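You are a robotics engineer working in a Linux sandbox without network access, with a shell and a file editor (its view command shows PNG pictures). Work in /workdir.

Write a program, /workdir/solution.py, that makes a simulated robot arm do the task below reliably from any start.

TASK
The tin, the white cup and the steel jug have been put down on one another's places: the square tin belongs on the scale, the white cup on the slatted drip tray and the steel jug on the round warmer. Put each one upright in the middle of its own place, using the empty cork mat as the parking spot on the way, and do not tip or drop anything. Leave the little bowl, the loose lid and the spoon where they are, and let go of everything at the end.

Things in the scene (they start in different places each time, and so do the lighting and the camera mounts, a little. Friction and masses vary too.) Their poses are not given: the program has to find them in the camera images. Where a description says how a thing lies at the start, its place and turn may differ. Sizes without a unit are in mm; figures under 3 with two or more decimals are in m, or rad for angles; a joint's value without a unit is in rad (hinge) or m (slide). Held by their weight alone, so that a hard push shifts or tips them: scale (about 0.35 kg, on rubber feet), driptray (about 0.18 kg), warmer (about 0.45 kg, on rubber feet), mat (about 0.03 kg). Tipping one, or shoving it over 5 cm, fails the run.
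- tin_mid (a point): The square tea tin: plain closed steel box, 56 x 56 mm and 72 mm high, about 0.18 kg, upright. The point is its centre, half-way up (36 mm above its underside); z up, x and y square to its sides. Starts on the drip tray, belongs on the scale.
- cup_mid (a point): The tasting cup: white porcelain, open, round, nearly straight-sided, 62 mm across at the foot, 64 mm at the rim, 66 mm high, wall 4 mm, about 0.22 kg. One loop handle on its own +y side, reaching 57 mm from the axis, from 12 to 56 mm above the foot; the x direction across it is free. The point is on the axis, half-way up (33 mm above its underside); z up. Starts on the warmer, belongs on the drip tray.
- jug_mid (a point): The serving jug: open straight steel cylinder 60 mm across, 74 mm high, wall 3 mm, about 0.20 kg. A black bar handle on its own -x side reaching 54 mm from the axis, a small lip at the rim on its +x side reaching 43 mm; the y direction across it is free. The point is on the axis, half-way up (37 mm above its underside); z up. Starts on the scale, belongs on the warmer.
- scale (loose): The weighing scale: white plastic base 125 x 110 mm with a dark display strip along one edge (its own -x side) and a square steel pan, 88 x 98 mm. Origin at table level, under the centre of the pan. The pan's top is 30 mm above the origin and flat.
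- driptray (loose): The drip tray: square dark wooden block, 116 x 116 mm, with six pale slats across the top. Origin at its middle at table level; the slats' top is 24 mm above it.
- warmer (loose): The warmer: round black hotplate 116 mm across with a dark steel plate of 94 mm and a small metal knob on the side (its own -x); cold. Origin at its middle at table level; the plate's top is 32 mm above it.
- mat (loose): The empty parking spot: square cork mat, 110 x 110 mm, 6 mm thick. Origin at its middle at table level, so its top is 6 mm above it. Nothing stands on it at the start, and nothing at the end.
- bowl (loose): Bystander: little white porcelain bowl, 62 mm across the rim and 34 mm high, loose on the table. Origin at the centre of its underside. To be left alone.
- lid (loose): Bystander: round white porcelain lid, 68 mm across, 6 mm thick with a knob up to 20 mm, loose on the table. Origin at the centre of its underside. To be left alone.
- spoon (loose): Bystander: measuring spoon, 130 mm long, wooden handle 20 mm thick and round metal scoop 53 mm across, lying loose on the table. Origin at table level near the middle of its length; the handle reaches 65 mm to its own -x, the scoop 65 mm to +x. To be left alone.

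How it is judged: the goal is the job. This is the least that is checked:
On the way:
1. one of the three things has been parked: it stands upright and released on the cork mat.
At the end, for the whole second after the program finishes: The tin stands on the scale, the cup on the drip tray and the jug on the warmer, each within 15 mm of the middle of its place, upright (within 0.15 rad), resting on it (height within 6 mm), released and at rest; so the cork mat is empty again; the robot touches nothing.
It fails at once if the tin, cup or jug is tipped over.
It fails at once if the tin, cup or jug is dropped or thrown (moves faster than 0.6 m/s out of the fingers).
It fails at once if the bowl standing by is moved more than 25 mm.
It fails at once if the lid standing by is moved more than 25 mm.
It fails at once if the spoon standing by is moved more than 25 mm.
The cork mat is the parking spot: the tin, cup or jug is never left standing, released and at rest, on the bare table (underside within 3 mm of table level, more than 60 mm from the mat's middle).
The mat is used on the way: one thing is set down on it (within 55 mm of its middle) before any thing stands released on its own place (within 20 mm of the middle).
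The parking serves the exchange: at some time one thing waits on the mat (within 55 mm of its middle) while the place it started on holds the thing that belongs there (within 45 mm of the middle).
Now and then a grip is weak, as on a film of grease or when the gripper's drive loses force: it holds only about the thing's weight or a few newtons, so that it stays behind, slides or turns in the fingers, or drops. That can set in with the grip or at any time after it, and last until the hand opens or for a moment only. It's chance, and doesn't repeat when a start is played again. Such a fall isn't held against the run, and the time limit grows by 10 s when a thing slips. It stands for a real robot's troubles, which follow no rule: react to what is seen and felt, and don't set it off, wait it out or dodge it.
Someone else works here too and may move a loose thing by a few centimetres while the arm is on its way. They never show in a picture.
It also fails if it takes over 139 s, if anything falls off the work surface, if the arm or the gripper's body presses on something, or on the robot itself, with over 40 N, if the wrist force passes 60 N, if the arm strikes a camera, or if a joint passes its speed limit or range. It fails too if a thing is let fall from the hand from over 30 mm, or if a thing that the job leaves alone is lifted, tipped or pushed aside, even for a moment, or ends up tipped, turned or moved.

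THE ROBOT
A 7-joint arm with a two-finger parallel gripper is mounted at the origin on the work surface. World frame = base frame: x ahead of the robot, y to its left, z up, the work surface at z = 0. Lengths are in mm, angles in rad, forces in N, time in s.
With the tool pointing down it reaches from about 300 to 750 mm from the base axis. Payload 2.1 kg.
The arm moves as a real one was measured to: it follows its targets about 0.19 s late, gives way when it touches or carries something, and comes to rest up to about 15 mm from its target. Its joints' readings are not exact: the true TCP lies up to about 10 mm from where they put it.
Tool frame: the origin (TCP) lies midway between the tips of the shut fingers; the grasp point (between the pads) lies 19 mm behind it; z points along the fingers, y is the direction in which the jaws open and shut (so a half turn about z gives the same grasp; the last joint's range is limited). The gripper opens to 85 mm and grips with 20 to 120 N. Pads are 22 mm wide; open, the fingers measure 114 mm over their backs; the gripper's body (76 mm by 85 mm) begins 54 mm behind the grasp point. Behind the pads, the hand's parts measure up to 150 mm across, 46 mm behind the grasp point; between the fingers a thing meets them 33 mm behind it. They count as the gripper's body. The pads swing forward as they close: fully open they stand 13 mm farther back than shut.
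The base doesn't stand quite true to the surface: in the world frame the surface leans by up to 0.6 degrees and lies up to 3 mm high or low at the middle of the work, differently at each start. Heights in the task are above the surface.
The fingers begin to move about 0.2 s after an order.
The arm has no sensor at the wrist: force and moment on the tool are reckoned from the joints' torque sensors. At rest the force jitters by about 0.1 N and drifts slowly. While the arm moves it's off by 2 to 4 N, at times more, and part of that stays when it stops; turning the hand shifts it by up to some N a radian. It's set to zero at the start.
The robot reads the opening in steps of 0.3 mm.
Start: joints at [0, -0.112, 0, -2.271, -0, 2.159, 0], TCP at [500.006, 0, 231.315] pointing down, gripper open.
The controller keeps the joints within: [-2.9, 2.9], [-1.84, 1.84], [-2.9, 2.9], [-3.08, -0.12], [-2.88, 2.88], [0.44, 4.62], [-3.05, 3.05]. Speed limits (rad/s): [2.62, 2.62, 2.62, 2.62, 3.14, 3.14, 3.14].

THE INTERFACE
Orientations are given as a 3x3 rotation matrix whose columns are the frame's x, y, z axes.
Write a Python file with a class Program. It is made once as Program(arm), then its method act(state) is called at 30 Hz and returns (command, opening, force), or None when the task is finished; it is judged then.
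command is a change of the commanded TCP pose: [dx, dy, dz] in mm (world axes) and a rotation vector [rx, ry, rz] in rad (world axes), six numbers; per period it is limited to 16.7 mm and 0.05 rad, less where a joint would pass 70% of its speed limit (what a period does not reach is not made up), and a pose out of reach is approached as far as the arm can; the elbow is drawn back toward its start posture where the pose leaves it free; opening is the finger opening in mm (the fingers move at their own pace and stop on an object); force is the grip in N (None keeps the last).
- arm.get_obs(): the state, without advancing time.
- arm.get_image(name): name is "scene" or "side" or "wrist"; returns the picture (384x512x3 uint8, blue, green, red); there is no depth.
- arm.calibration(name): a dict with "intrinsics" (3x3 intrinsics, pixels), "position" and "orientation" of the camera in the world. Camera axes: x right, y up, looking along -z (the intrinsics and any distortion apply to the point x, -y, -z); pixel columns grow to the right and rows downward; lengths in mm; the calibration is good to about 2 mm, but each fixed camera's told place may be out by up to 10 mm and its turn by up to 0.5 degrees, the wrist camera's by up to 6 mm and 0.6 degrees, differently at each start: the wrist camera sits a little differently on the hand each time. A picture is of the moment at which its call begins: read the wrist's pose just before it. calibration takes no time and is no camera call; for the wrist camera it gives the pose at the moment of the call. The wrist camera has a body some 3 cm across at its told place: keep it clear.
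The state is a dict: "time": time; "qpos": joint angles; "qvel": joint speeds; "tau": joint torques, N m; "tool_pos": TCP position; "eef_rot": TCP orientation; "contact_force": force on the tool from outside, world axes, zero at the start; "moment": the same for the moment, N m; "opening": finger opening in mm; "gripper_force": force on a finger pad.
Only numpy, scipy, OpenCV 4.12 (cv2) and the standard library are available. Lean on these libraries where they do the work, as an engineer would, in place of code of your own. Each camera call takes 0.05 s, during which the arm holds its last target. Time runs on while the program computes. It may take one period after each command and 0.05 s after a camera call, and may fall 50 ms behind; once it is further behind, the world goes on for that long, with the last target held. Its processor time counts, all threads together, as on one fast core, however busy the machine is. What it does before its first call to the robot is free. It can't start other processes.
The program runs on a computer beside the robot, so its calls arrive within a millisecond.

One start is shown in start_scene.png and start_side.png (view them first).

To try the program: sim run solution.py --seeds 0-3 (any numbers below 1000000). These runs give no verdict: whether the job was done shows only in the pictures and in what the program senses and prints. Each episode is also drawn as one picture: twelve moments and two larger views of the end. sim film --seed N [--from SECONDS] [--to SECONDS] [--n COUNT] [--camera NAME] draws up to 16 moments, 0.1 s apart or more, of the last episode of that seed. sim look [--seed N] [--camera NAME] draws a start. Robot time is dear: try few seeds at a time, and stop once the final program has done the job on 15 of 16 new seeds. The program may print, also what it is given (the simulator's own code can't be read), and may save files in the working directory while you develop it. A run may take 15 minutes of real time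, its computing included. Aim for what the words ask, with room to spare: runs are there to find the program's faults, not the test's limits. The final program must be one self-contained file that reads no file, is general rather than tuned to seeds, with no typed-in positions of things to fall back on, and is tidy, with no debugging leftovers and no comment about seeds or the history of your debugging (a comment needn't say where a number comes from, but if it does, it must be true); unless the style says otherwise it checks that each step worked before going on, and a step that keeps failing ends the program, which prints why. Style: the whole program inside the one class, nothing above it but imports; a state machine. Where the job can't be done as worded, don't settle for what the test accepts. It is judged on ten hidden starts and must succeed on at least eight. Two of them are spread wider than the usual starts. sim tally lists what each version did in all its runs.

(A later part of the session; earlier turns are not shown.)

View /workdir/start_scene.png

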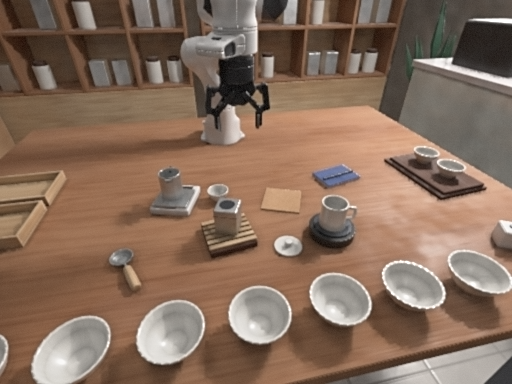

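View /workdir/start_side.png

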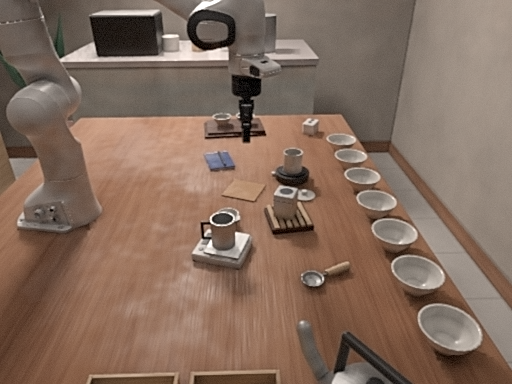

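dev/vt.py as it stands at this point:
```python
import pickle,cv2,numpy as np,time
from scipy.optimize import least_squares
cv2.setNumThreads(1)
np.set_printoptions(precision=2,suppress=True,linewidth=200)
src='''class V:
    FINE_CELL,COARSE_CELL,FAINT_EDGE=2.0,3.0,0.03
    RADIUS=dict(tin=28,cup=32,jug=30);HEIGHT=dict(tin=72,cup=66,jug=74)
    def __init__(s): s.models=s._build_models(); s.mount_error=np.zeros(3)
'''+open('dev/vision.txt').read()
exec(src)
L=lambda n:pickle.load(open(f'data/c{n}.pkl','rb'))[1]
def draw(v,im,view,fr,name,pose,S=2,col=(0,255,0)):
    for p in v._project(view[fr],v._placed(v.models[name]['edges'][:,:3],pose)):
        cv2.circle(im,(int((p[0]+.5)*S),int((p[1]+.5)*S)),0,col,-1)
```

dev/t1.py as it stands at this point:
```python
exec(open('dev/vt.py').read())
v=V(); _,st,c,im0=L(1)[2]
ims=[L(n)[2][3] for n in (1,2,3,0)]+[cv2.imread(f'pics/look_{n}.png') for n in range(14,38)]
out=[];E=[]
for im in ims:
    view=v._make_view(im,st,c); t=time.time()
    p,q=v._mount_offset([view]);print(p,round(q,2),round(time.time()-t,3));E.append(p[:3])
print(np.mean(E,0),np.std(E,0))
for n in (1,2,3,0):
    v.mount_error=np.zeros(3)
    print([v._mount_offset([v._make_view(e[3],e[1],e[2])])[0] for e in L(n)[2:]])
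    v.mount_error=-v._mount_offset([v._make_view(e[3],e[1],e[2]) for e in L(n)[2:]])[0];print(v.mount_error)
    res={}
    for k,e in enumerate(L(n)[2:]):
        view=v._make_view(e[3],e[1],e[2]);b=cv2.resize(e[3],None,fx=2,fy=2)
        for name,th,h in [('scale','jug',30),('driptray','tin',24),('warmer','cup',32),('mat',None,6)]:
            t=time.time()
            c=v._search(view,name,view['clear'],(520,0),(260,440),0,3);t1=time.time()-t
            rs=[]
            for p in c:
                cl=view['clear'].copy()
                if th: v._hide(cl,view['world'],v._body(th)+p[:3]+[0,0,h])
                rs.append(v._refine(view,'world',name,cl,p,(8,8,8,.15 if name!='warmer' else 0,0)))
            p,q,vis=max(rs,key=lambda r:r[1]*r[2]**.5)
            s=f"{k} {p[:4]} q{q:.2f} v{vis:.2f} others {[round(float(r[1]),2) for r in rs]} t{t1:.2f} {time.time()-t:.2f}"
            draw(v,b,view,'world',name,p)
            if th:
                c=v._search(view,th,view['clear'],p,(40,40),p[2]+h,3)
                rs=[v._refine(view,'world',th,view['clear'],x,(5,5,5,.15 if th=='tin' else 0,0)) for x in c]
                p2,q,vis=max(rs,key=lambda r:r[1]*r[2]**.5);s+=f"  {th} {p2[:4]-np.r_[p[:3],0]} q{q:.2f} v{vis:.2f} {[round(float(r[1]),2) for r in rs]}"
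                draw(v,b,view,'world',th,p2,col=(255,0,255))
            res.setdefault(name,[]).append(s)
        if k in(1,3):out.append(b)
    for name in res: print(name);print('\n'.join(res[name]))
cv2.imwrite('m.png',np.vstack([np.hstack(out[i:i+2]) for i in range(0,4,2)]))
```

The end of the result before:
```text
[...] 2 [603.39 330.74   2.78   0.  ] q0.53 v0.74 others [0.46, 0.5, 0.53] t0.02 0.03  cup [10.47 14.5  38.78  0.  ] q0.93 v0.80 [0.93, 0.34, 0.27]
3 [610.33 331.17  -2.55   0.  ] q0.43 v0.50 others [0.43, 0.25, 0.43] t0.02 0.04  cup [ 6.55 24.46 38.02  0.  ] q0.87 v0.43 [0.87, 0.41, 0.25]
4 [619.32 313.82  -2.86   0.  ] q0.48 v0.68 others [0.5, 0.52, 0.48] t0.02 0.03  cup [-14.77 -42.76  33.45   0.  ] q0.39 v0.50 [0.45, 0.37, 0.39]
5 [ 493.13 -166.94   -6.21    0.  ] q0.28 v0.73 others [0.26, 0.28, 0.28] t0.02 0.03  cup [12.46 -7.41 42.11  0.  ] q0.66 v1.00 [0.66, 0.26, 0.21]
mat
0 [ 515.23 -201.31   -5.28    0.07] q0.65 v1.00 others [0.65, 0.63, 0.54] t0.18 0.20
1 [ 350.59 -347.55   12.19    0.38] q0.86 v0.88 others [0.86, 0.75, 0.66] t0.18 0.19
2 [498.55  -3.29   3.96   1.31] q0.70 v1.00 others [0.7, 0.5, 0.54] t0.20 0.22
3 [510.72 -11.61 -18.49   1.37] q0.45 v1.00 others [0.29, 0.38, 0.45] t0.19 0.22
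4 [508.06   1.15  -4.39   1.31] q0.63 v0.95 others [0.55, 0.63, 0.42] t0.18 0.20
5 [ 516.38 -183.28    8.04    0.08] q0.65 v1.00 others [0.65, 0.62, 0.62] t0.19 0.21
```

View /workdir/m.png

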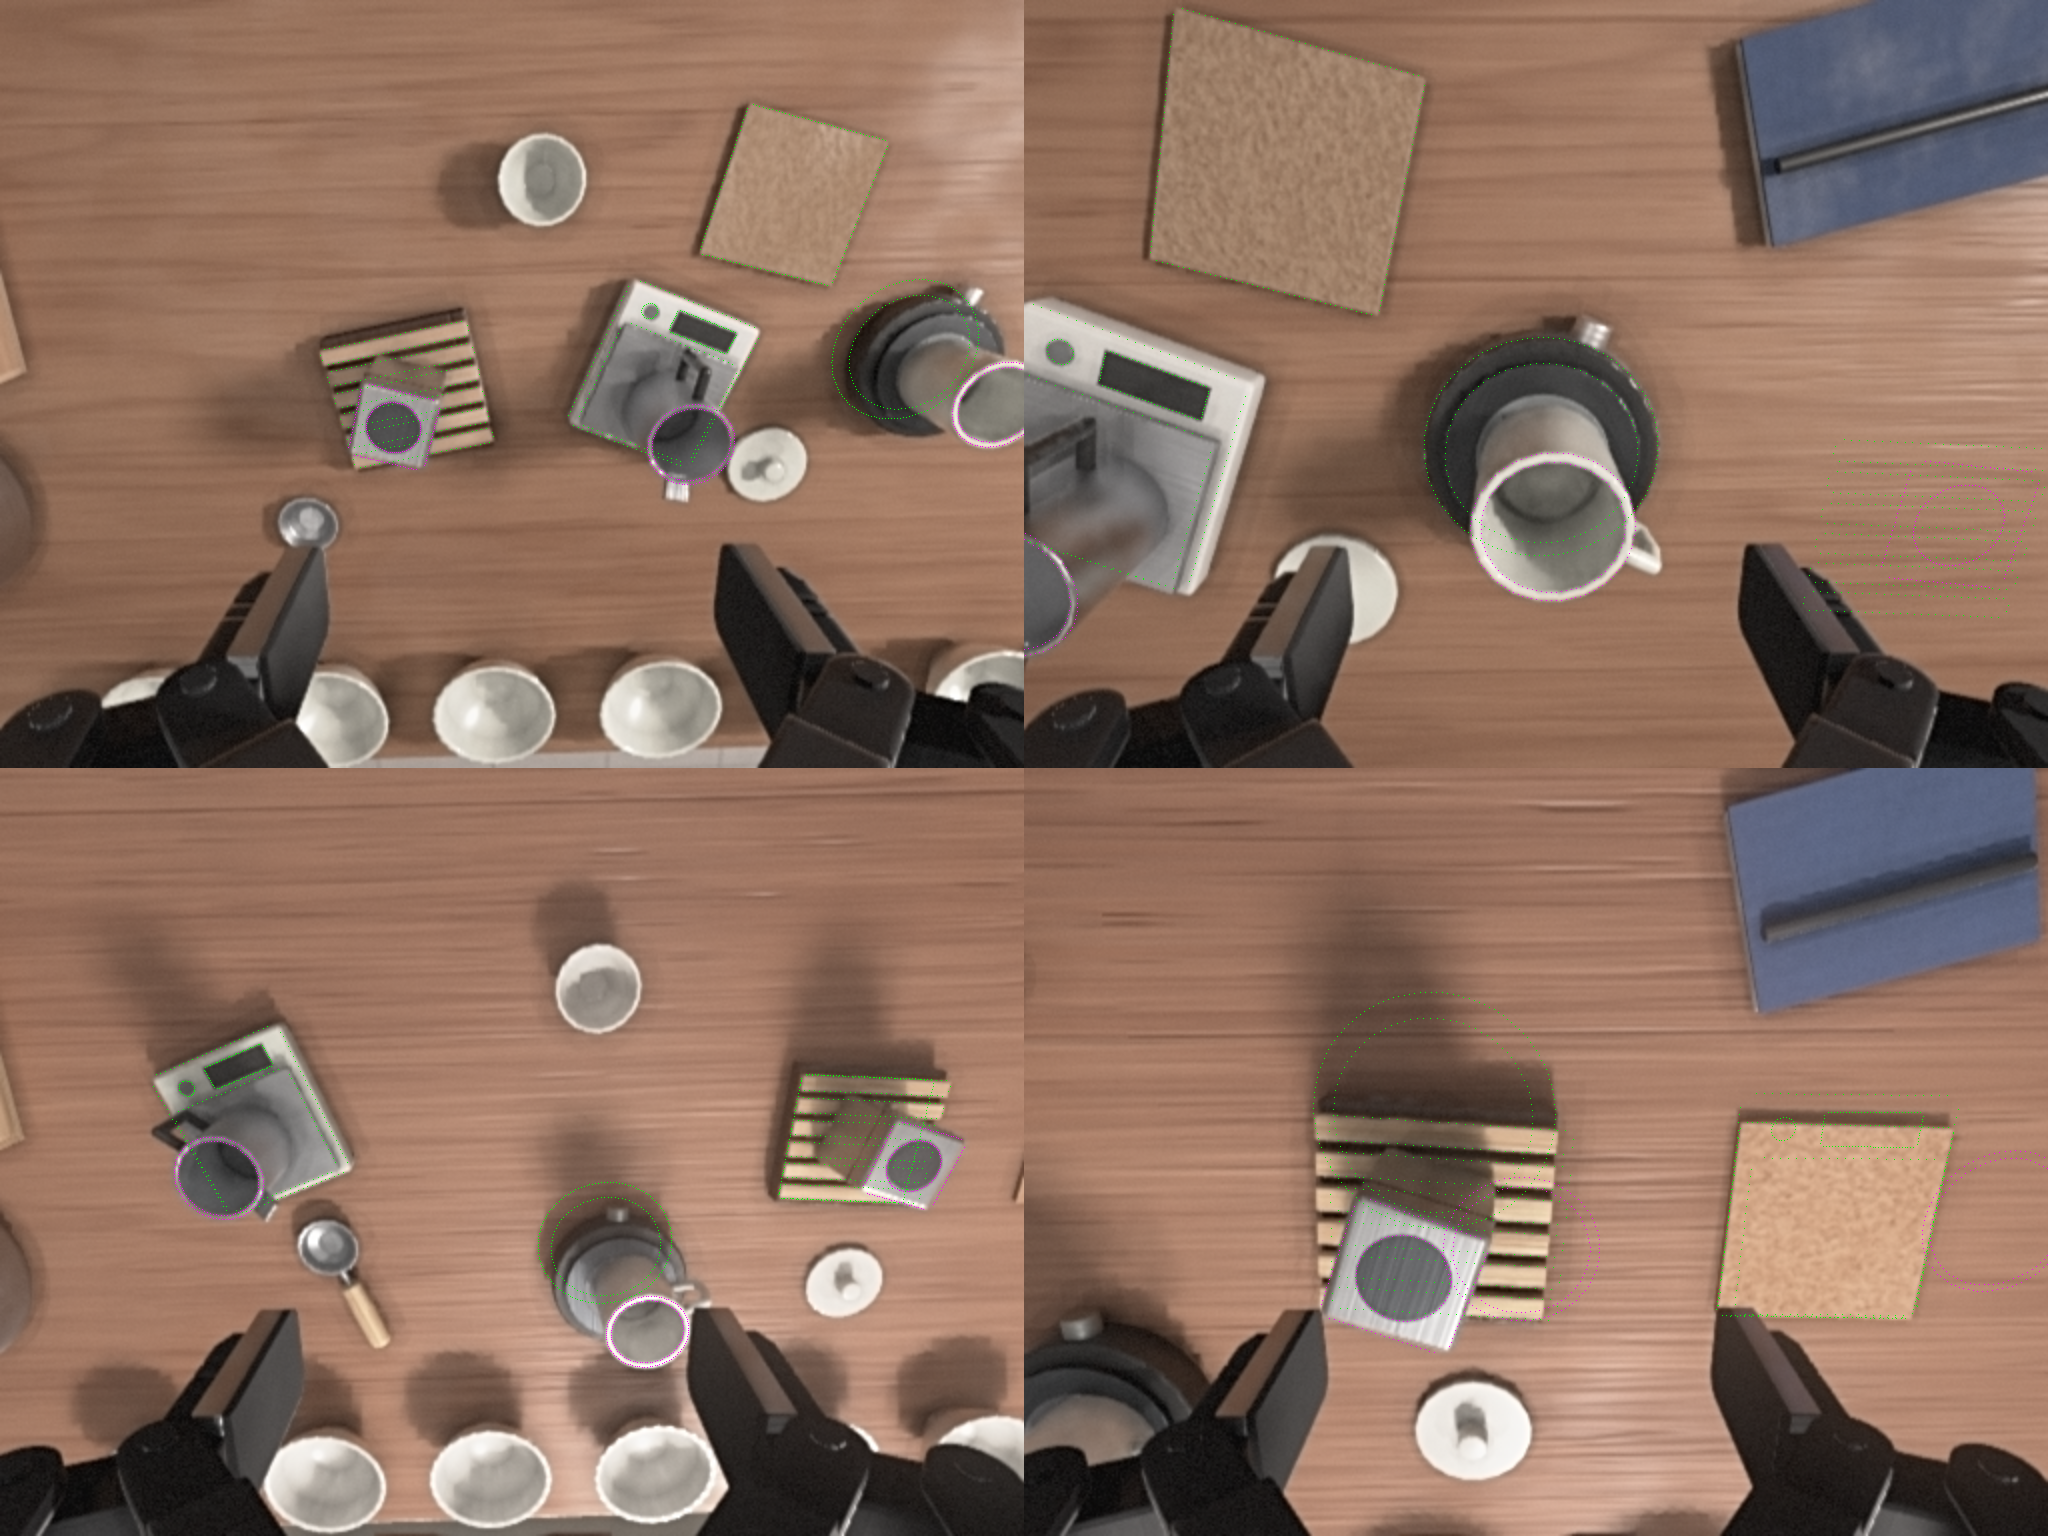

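```bash
cd /workdir; python3 - <<'E'
s=open('dev/vision.txt').read()
s=s.replace("(1, side, 1)), side, 1.0)","(1, side, 1)), -side, 1.0)")
s=s.replace("plain, cork = (1.0, 0.8, 0.0), (0.6, 0.0, 6.0)","""plain, cork = [(1, 0, 0), (0, 0.8, 0)], [(0.6, 0, 0), (0, 0, 6)]
        black = [(0.15, 1.5, 0), (0.7, 0, 0)]""")
s=s.replace('"warmer": (26, 0, plain, [circle(58, 26, -1)','"warmer": (26, 0, black, [circle(57, 26, -1)')
s=s.replace('''        plan = cv2.pyrDown(cv2.warpPerspective(
            view["channels"], homography, (2 * size[0], 2 * size[1]), flags=flags,
            borderMode=cv2.BORDER_REPLICATE)) * model["mix"]''','''        plan = cv2.transform(cv2.pyrDown(cv2.warpPerspective(
            view["channels"], homography, (2 * size[0], 2 * size[1]), flags=flags,
            borderMode=cv2.BORDER_REPLICATE)), model["mix"])''')
s=s.replace("total = np.ones((1, 3), np.float32)","total = np.ones((1, 2), np.float32)")
s=s.replace('''0, 1.5)) * model["mix"] / 3''','''0, 1.5)) @ model["mix"].T / 3''')
open('dev/vision.txt','w').write(s)
s=open('dev/t1.py').read()
s=s.replace("            res.setdefault(name,[]).append(s)","            if rs and q>.55: res.setdefault(name,[]).append(s)")
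s=s.replace("            draw(v,b,view,'world',name,p)","""            draw(v,b,view,'world',name,p)
            if name=='warmer' and q>.5:
                u=v._project(view['world'],p[None,:3]+[0,0,26])[0];W.append(cv2.getRectSubPix(b,(300,300),tuple(u*2)))
                W.append(cv2.getRectSubPix(cv2.cvtColor(cv2.resize(np.uint8(np.clip(view['channels'][...,1]*400+40,0,255)),None,fx=2,fy=2),cv2.COLOR_GRAY2BGR),(300,300),tuple(u*2)))""").replace("out=[];","W=[];out=[];")
s+="W+=[W[0]*0]*(-len(W)%6);cv2.imwrite('m.png',np.vstack([np.hstack(W[i:i+6]) for i in range(0,len(W),6)]))"
open('dev/t1.py','w').write(s)
E
python3 dev/t1.py | cut -c1-150
```

View /workdir/m.png

```text
[ 2.66 -2.1   0.78] 0.83 0.055
[1.65 3.8  0.02] 0.77 0.024
[ 3.86 -0.75  2.96] 0.8 0.027
[-1.09 -0.3  -0.23] 0.88 0.025
[-1.69 -0.28  7.16] 0.88 0.025
[-4.55 -1.38  3.67] 0.81 0.025
[-0.6  -2.01 -2.29] 0.86 0.026
[-0.36  1.54 -0.25] 0.85 0.024
[ 0.76  2.31 -0.42] 0.76 0.025
[-0.59 -2.45  0.9 ] 0.83 0.026
[3.11 3.72 4.6 ] 0.92 0.028
[ 4.22 -1.46  0.19] 0.75 0.025
[-2.74  0.43 -1.69] 0.85 0.025
[-0.56 -2.98  0.01] 0.85 0.024
[ 1.94 -1.5   1.5 ] 0.8 0.024
[-1.84  5.4  -1.54] 0.86 0.026
[ 2.34  1.07 -1.34] 0.84 0.027
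[-4.35  1.17 -1.95] 0.82 0.025
[ 2.71 -0.75 -3.13] 0.88 0.026
[1.11 3.3  1.07] 0.84 0.025
[-1.02 -0.38  0.23] 0.88 0.025
[-2.56 -0.21  0.79] 0.87 0.026
[ 1.58 -1.04  4.42] 0.8 0.026
[ 0.5  -0.42 -3.91] 0.85 0.024
[-4.97  4.39  4.92] 0.86 0.026
[ 2.16  3.44 -0.28] 0.8 0.024
[ 3.97  1.31 -0.48] 0.89 0.024
[-0.73 -3.58  4.24] 0.74 0.026
[0.18 0.37 0.71] [2.55 2.34 2.6 ]
[array([ 2.66, -2.1 ,  0.78]), array([ 3.01, -2.06,  1.26]), array([ 3.04, -2.07,  1.33]), array([ 3.  , -2.11,  1.35]), array([ 2.67, -2.12,  1.15]),
[-2.89  2.1  -1.19]
scale
0 [575.26 -41.41  11.7    5.92] q0.86 v0.86 others [0.86, 0.62, 0.82] t0.67 0.71  jug [11.54  4.53 28.16  0.  ] q0.82 v1.00 [0.82, 0.33, 0.35]
1 [570.75 -50.09  15.81   5.9 ] q0.78 v0.85 others [0.78, 0.74, 0.43] t0.67 0.70  jug [14.03 10.11 21.31  0.  ] q0.70 v1.00 [0.7, 0.42, 0.37]
2 [581.46 -51.38  -4.15   5.89] q0.74 v0.86 others [0.74, 0.72, 0.48] t0.69 0.72  jug [14.25  3.25 30.48  0.  ] q0.76 v1.00 [0.76, 0.48, 0.34]
3 [577.11 -41.13  11.71   5.91] q0.73 v0.74 others [0.73, 0.63, 0.36] t0.70 0.73  jug [10.89  5.27 29.79  0.  ] q0.81 v0.36 [0.81, 0.33, 0.3]
4 [578.75 -38.77  12.31   5.92] q0.86 v0.63 others [0.79, 0.86, 0.33] t0.67 0.69  jug [ 9.43  3.45 29.71  0.  ] q0.79 v0.63 [0.79, 0.31, 0.31]
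5 [573.33 -42.23   8.8    5.91] q0.81 v0.81 others [0.81, 0.57, 0.61] t0.68 0.71  jug [11.8   7.4  27.01  0.  ] q0.76 v0.54 [0.76, 0.38, 0.32]
driptray
0 [ 575.05 -235.4    15.6     0.2 ] q0.93 v0.36 others [0.42, 0.93, 0.3] t0.34 0.36  tin [-4.6  -2.95 25.93  1.22] q0.73 v0.28 [0.73, 0.24, 0.35]
1 [ 572.62 -243.66   14.86    0.2 ] q0.92 v0.52 others [0.92, 0.92, 0.37] t0.35 0.37  tin [ 0.67 -3.09 14.7   1.3 ] q0.81 v1.00 [0.81, 0.57, 0.47]
2 [ 578.32 -238.21   14.02    0.2 ] q0.92 v0.28 others [0.92, 0.32, 0.46] t0.36 0.38  tin [-23.66  43.39  21.6    1.3 ] q0.57 v0.21 [0.57, 0.62, 0.59]
5 [ 573.39 -239.08   13.35    0.2 ] q0.90 v0.49 others [0.9, 0.9, 0.32] t0.35 0.38  tin [-0.13 -3.46 18.45  1.24] q0.71 v0.71 [0.71, 0.47, 0.46]
warmer
0 [559.56 174.96   8.47   0.  ] q0.80 v0.70 others [0.8, 0.36, 0.72] t0.02 0.04  cup [ 3.64  3.46 30.73  0.  ] q0.93 v1.00 [0.93, 0.32, 0.17]
1 [560.41 174.28  -2.39   0.  ] q0.78 v0.75 others [0.77, 0.78, 0.44] t0.02 0.03  cup [ 2.21  2.79 34.42  0.  ] q0.95 v0.65 [0.95, 0.34, 0.39]
2 [563.29 172.54   6.38   0.  ] q0.78 v0.74 others [0.78, 0.78, 0.5] t0.02 0.04  cup [ 1.77  2.25 35.98  0.  ] q0.91 v1.00 [0.91, 0.39, 0.2]
3 [560.83 176.73  11.03   0.  ] q0.80 v0.71 others [0.8, 0.69, 0.39] t0.02 0.03  cup [ 2.79  1.77 32.54  0.  ] q0.91 v1.00 [0.91, 0.26, 0.16]
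4 [562.81 177.64  10.51   0.  ] q0.85 v0.71 others [0.85, 0.42, 0.4] t0.02 0.04  cup [ 1.72  1.64 32.26  0.  ] q0.95 v1.00 [0.95, 0.15, 0.3]
mat
0 [429.22  53.87   7.66   1.33] q0.89 v1.00 others [0.89, 0.72, 0.67] t0.18 0.20
1 [427.4   50.43   2.64   1.33] q0.87 v1.00 others [0.87, 0.65, 0.67] t0.18 0.20
2 [431.61  52.76  11.33   1.32] q0.87 v1.00 others [0.87, 0.69, 0.69] t0.19 0.21
3 [430.9   56.51  10.81   1.32] q0.89 v1.00 others [0.89, 0.89, 0.7] t0.18 0.20
4 [432.15  56.45   7.54   1.33] q0.85 v1.00 others [0.85, 0.65, 0.83] t0.19 0.21
5 [428.49  49.76  12.75   1.33] q0.93 v0.52 others [0.93, 0.46, 0.51] t0.19 0.21
[array([1.64, 3.8 , 0.02]), array([1.96, 3.78, 0.6 ]), array([1.96, 3.86, 1.87]), array([2.  , 3.86, 1.77]), array([2.04, 3.77, 0.53]), array([2.05, 3
[-1.93 -3.84 -1.3 ]
scale
0 [692.3  -61.44  -3.85   6.07] q0.45 v0.87 others [0.45, 0.41, 0.38] t0.69 0.71  jug [-10.4   10.14  41.68   0.  ] q0.81 v0.66 [0.81, 0.6, 0.26]
1 [ 552.28 -352.39   11.46    0.38] q0.78 v0.86 others [0.77, 0.75, 0.78] t0.66 0.68  jug [ 4.83 -4.98 24.68  0.  ] q0.67 v1.00 [0.67, 0.4, 0.42]
5 [ 552.92 -349.62   10.76    0.38] q0.77 v0.79 others [0.77, 0.69, 0.6] t0.69 0.72  jug [ 3.49 -3.48 28.14  0.  ] q0.82 v0.57 [0.82, 0.29, 0.23]
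driptray
0 [562.85 126.38   7.53  -0.05] q0.88 v0.46 others [0.88, 0.66, 0.66] t0.37 0.39  tin [-1.52  0.79 17.01  1.35] q0.71 v0.77 [0.71, 0.28, 0.28]
1 [560.89 121.64   5.64   3.09] q0.91 v0.49 others [0.92, 0.91, 0.69] t0.35 0.37  tin [-0.89  4.25 14.61  1.29] q0.81 v1.00 [0.81, 0.39, 0.33]
2 [565.07 126.57  10.01   3.08] q0.91 v0.57 others [0.91, 0.69, 0.35] t0.36 0.39  tin [-0.5  -4.42 11.64  1.22] q0.87 v1.00 [0.87, 0.5, 0.39]
3 [564.52 129.4    8.51   3.08] q0.81 v0.52 others [0.81, 0.55, 0.42] t0.35 0.37  tin [-2.45 -4.49 18.8   1.21] q0.82 v0.97 [0.82, 0.33, 0.36]
4 [565.06 128.     8.26  -0.06] q0.88 v0.47 others [0.88, 0.51, 0.46] t0.34 0.36  tin [-4.1   0.17 17.42  1.3 ] q0.81 v1.00 [0.81, 0.37, 0.34]
warmer
0 [689.36 -61.26   6.77   0.  ] q0.81 v0.69 others [0.81, 0.44, 0.55] t0.02 0.04  cup [ 0.11  8.62 32.12  0.  ] q0.96 v0.66 [0.96, 0.2, 0.32]
1 [690.4  -63.85  -0.5    0.  ] q0.79 v0.73 others [0.79, 0.79, 0.37] t0.02 0.03  cup [-0.81  9.09 33.5   0.  ] q0.93 v0.80 [0.93, 0.25, 0.21]
5 [ 544.93 -336.57   -5.59    0.  ] q0.31 v0.71 others [0.31, 0.24, 0.23] t0.02 0.04  cup [ 18.86 -27.39  39.1    0.  ] q0.76 v0.58 [0.76, 0.21, 0.18]
mat
0 [572.42 128.05   2.09   1.51] q0.68 v0.90 others [0.68, 0.55, 0.78] t0.19 0.21
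1 [571.62 134.22 -11.04   1.52] q0.72 v1.00 others [0.68, 0.72, 0.57] t0.18 0.20
2 [575.54 335.16   4.52  -0.02] q0.87 v1.00 others [0.87, 0.67, 0.73] t0.20 0.22
3 [573.56 337.82   6.1   -0.02] q0.89 v0.88 others [0.89, 0.72, 0.64] t0.19 0.21
4 [573.7  336.42   7.25  -0.02] q0.95 v0.62 others [0.95, 0.74, 0.94] t0.19 0.21
5 [ 564.81 -364.02   -9.44    0.37] q0.72 v1.00 others [0.72, 0.64, 0.52] t0.20 0.22
[array([ 3.87, -0.74,  2.96]), array([ 4.35, -0.67,  3.58]), array([ 4.33, -0.68,  3.59]), array([ 4.32, -0.74,  3.56]), array([ 4.22, -0.75,  3.41]),
[-4.25  0.71 -3.5 ]
scale
0 [715.03 -26.74   9.86   5.97] q0.82 v0.88 others [0.82, 0.64, 0.81] t0.71 0.74  jug [-0.69  3.53 30.61  0.  ] q0.92 v0.23 [0.92, 0.33, 0.32]
1 [712.68 -31.45   8.32   5.93] q0.79 v0.79 others [0.79, 0.79, 0.45] t0.68 0.71  jug [ 1.67  6.34 29.1   0.  ] q0.70 v0.52 [0.7, 0.34, 0.34]
3 [623.42 210.76   2.09   0.32] q0.36 v0.87 others [0.45, 0.36, 0.24] t0.66 0.68  jug [ 0.27  9.19 40.89  0.  ] q0.73 v1.00 [0.73, 0.38, 0.36]
driptray
0 [518.03  97.6    9.37   2.79] q0.90 v0.45 others [0.9, 0.82, 0.59] t0.36 0.38  tin [-0.15 -0.52 13.97  1.24] q0.93 v1.00 [0.93, 0.45, 0.45]
1 [516.74  93.76   8.05   2.79] q0.92 v0.50 others [0.94, 0.92, 0.82] t0.35 0.37  tin [ 0.41  5.53 10.22  1.26] q0.91 v1.00 [0.91, 0.48, 0.39]
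2 [518.76  99.96  11.05   2.79] q0.93 v0.55 others [0.9, 0.93, 0.61] t0.34 0.36  tin [ 0.05 -7.2   9.06  1.23] q0.90 v1.00 [0.9, 0.54, 0.47]
3 [518.79 101.32   8.49   2.79] q0.84 v0.50 others [0.84, 0.36, 0.35] t0.33 0.36  tin [-1.66 -7.62 17.    1.25] q0.79 v1.00 [0.79, 0.39, 0.31]
4 [518.77  98.02   7.83   2.8 ] q0.91 v0.49 others [0.91, 0.39, 0.33] t0.34 0.36  tin [-3.86 -2.5  18.58  1.23] q0.86 v1.00 [0.86, 0.49, 0.31]
mat
0 [523.24  98.34   1.63   1.22] q0.76 v1.00 others [0.73, 0.63, 0.76] t0.18 0.20
1 [ 551.03 -402.38    8.36    0.11] q0.91 v1.00 others [0.91, 0.63, 0.91] t0.19 0.21
2 [530.61 102.35  -9.26   1.22] q0.81 v1.00 others [0.91, 0.81, 0.49] t0.18 0.20
3 [543.08  98.9  -10.19   1.22] q0.65 v1.00 others [0.61, 0.65, 0.34] t0.18 0.20
4 [516.7   97.03   1.56   1.22] q0.70 v1.00 others [0.7, 0.57, 0.59] t0.18 0.20
5 [ 552.81 -399.82    5.58    0.11] q0.88 v0.68 others [0.88, 0.87, 0.8] t0.18 0.20
warmer
1 [623.68 216.42   5.6    0.  ] q0.82 v0.62 others [0.82, 0.82, 0.34] t0.02 0.04  cup [ 6.79  3.73 32.02  0.  ] q0.96 v0.35 [0.96, 0.28, 0.24]
2 [627.25 218.02   3.16   0.  ] q0.74 v0.74 others [0.74, 0.74, 0.48] t0.02 0.04  cup [ 6.04  2.82 35.53  0.  ] q0.90 v1.00 [0.9, 0.32, 0.27]
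3 [624.03 219.71   9.16   0.  ] q0.78 v0.64 others [0.78, 0.76, 0.4] t0.02 0.04  cup [ 7.29  2.41 32.49  0.  ] q0.82 v1.00 [0.82, 0.15, 0.28]
4 [624.77 219.22   5.57   0.  ] q0.84 v0.46 others [0.3, 0.84, 0.4] t0.02 0.04  cup [ 6.69  2.79 33.43  0.  ] q0.89 v0.47 [0.89, 0.36, 0.25]
[array([-1.09, -0.3 , -0.23]), array([-0.8 , -0.27,  0.24]), array([-0.82, -0.29,  0.27]), array([-0.68, -0.24,  0.48]), array([-0.87, -0.34,  0.32]),
[ 0.85  0.29 -0.22]
scale
0 [ 509.65 -178.03    8.76    0.09] q0.76 v0.85 others [0.76, 0.57, 0.63] t0.65 0.68  jug [-1.32  3.23 26.29  0.  ] q0.85 v1.00 [0.85, 0.28, 0.27]
1 [ 507.73 -183.49    4.57    0.08] q0.82 v0.93 others [0.82, 0.82, 0.52] t0.66 0.68  jug [-0.54  5.7  24.85  0.  ] q0.69 v1.00 [0.69, 0.41, 0.39]
2 [ 511.51 -178.41    9.59    0.09] q0.84 v0.68 others [0.81, 0.84, 0.38] t0.64 0.66  jug [-3.58  4.88 30.21  0.  ] q0.91 v0.32 [0.91, 0.26, 0.29]
3 [620.76 347.14  -2.51   0.75] q0.42 v0.67 others [0.42, 0.41, 0.42] t0.64 0.67  jug [-8.76 -1.11 34.92  0.  ] q0.79 v0.45 [0.79, 0.36, 0.31]
5 [ 508.04 -179.81    4.51    0.08] q0.82 v0.89 others [0.82, 0.53, 0.4] t0.64 0.66  jug [-1.43  5.41 28.59  0.  ] q0.83 v1.00 [0.83, 0.25, 0.33]
driptray
0 [493.99   0.02   7.18   2.88] q0.89 v0.53 others [0.86, 0.89, 0.54] t0.34 0.36  tin [ 2.42 -3.81 17.66  0.33] q0.83 v1.00 [0.83, 0.39, 0.31]
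1 [492.26  -6.15   6.57   2.88] q0.90 v0.51 others [0.92, 0.37, 0.9] t0.34 0.35  tin [4.01 3.11 9.07 0.32] q0.89 v1.00 [0.89, 0.43, 0.54]
2 [495.34   1.6   12.12   2.88] q0.91 v0.49 others [0.91, 0.87, 0.42] t0.34 0.36  tin [ 2.37 -7.73 14.18  0.22] q0.80 v1.00 [0.8, 0.53, 0.4]
3 [495.2    4.91   9.19   2.88] q0.87 v0.46 others [0.87, 0.72, 0.48] t0.33 0.36  tin [ 0.73 -6.47 21.42  0.32] q0.74 v0.62 [0.74, 0.35, 0.33]
4 [496.55   2.43   4.11   2.89] q0.92 v0.40 others [0.92, 0.43, 0.36] t0.34 0.36  tin [ 0.02 -4.77 24.14  0.28] q0.81 v0.89 [0.81, 0.39, 0.27]
5 [492.15  -3.     3.83   2.88] q0.90 v0.45 others [0.9, 0.43, 0.38] t0.34 0.36  tin [ 2.52  2.52 18.3   0.33] q0.73 v0.85 [0.73, 0.34, 0.41]
mat
0 [ 520.26 -200.75  -13.2     0.08] q0.65 v1.00 others [0.65, 0.63, 0.54] t0.18 0.20
1 [ 355.93 -347.03    4.3     0.38] q0.86 v0.88 others [0.75, 0.86, 0.71] t0.18 0.19
2 [503.61  -2.7   -3.58   1.31] q0.71 v1.00 others [0.71, 0.67, 0.5] t0.18 0.20
3 [502.25   5.02   4.67   1.31] q0.64 v1.00 others [0.64, 0.5, 0.31] t0.18 0.20
4 [497.3    7.97  -1.55   1.31] q0.86 v0.79 others [0.86, 0.63, 0.53] t0.18 0.20
5 [ 488.33 -179.75    7.54    0.08] q0.69 v1.00 others [0.69, 0.52, 0.62] t0.19 0.21
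warmer
1 [ 519.46 -183.3     6.23    0.  ] q0.40 v0.78 others [0.4, 0.35, 0.35] t0.02 0.03  cup [-8.18  5.48 15.6   0.  ] q0.79 v1.00 [0.79, 0.32, 0.2]
2 [624.03 346.89   0.39   0.  ] q0.71 v0.73 others [0.66, 0.71, 0.25] t0.02 0.03  cup [-5.85 -2.03 34.63  0.  ] q0.94 v0.75 [0.94, 0.27, 0.33]
4 [607.68 329.56   3.4    0.  ] q0.45 v0.54 others [0.22, 0.35, 0.45] t0.02 0.04  cup [ -8.98 -38.81  32.5    0.  ] q0.70 v0.13 [0.7, 0.7, 0.39]
5 [ 488.81 -179.51    1.24    0.  ] q0.35 v0.84 others [0.29, 0.28, 0.35] t0.02 0.03  cup [21.7   5.45 27.14  0.  ] q0.66 v1.00 [0.66, 0.2, 0.2]
```

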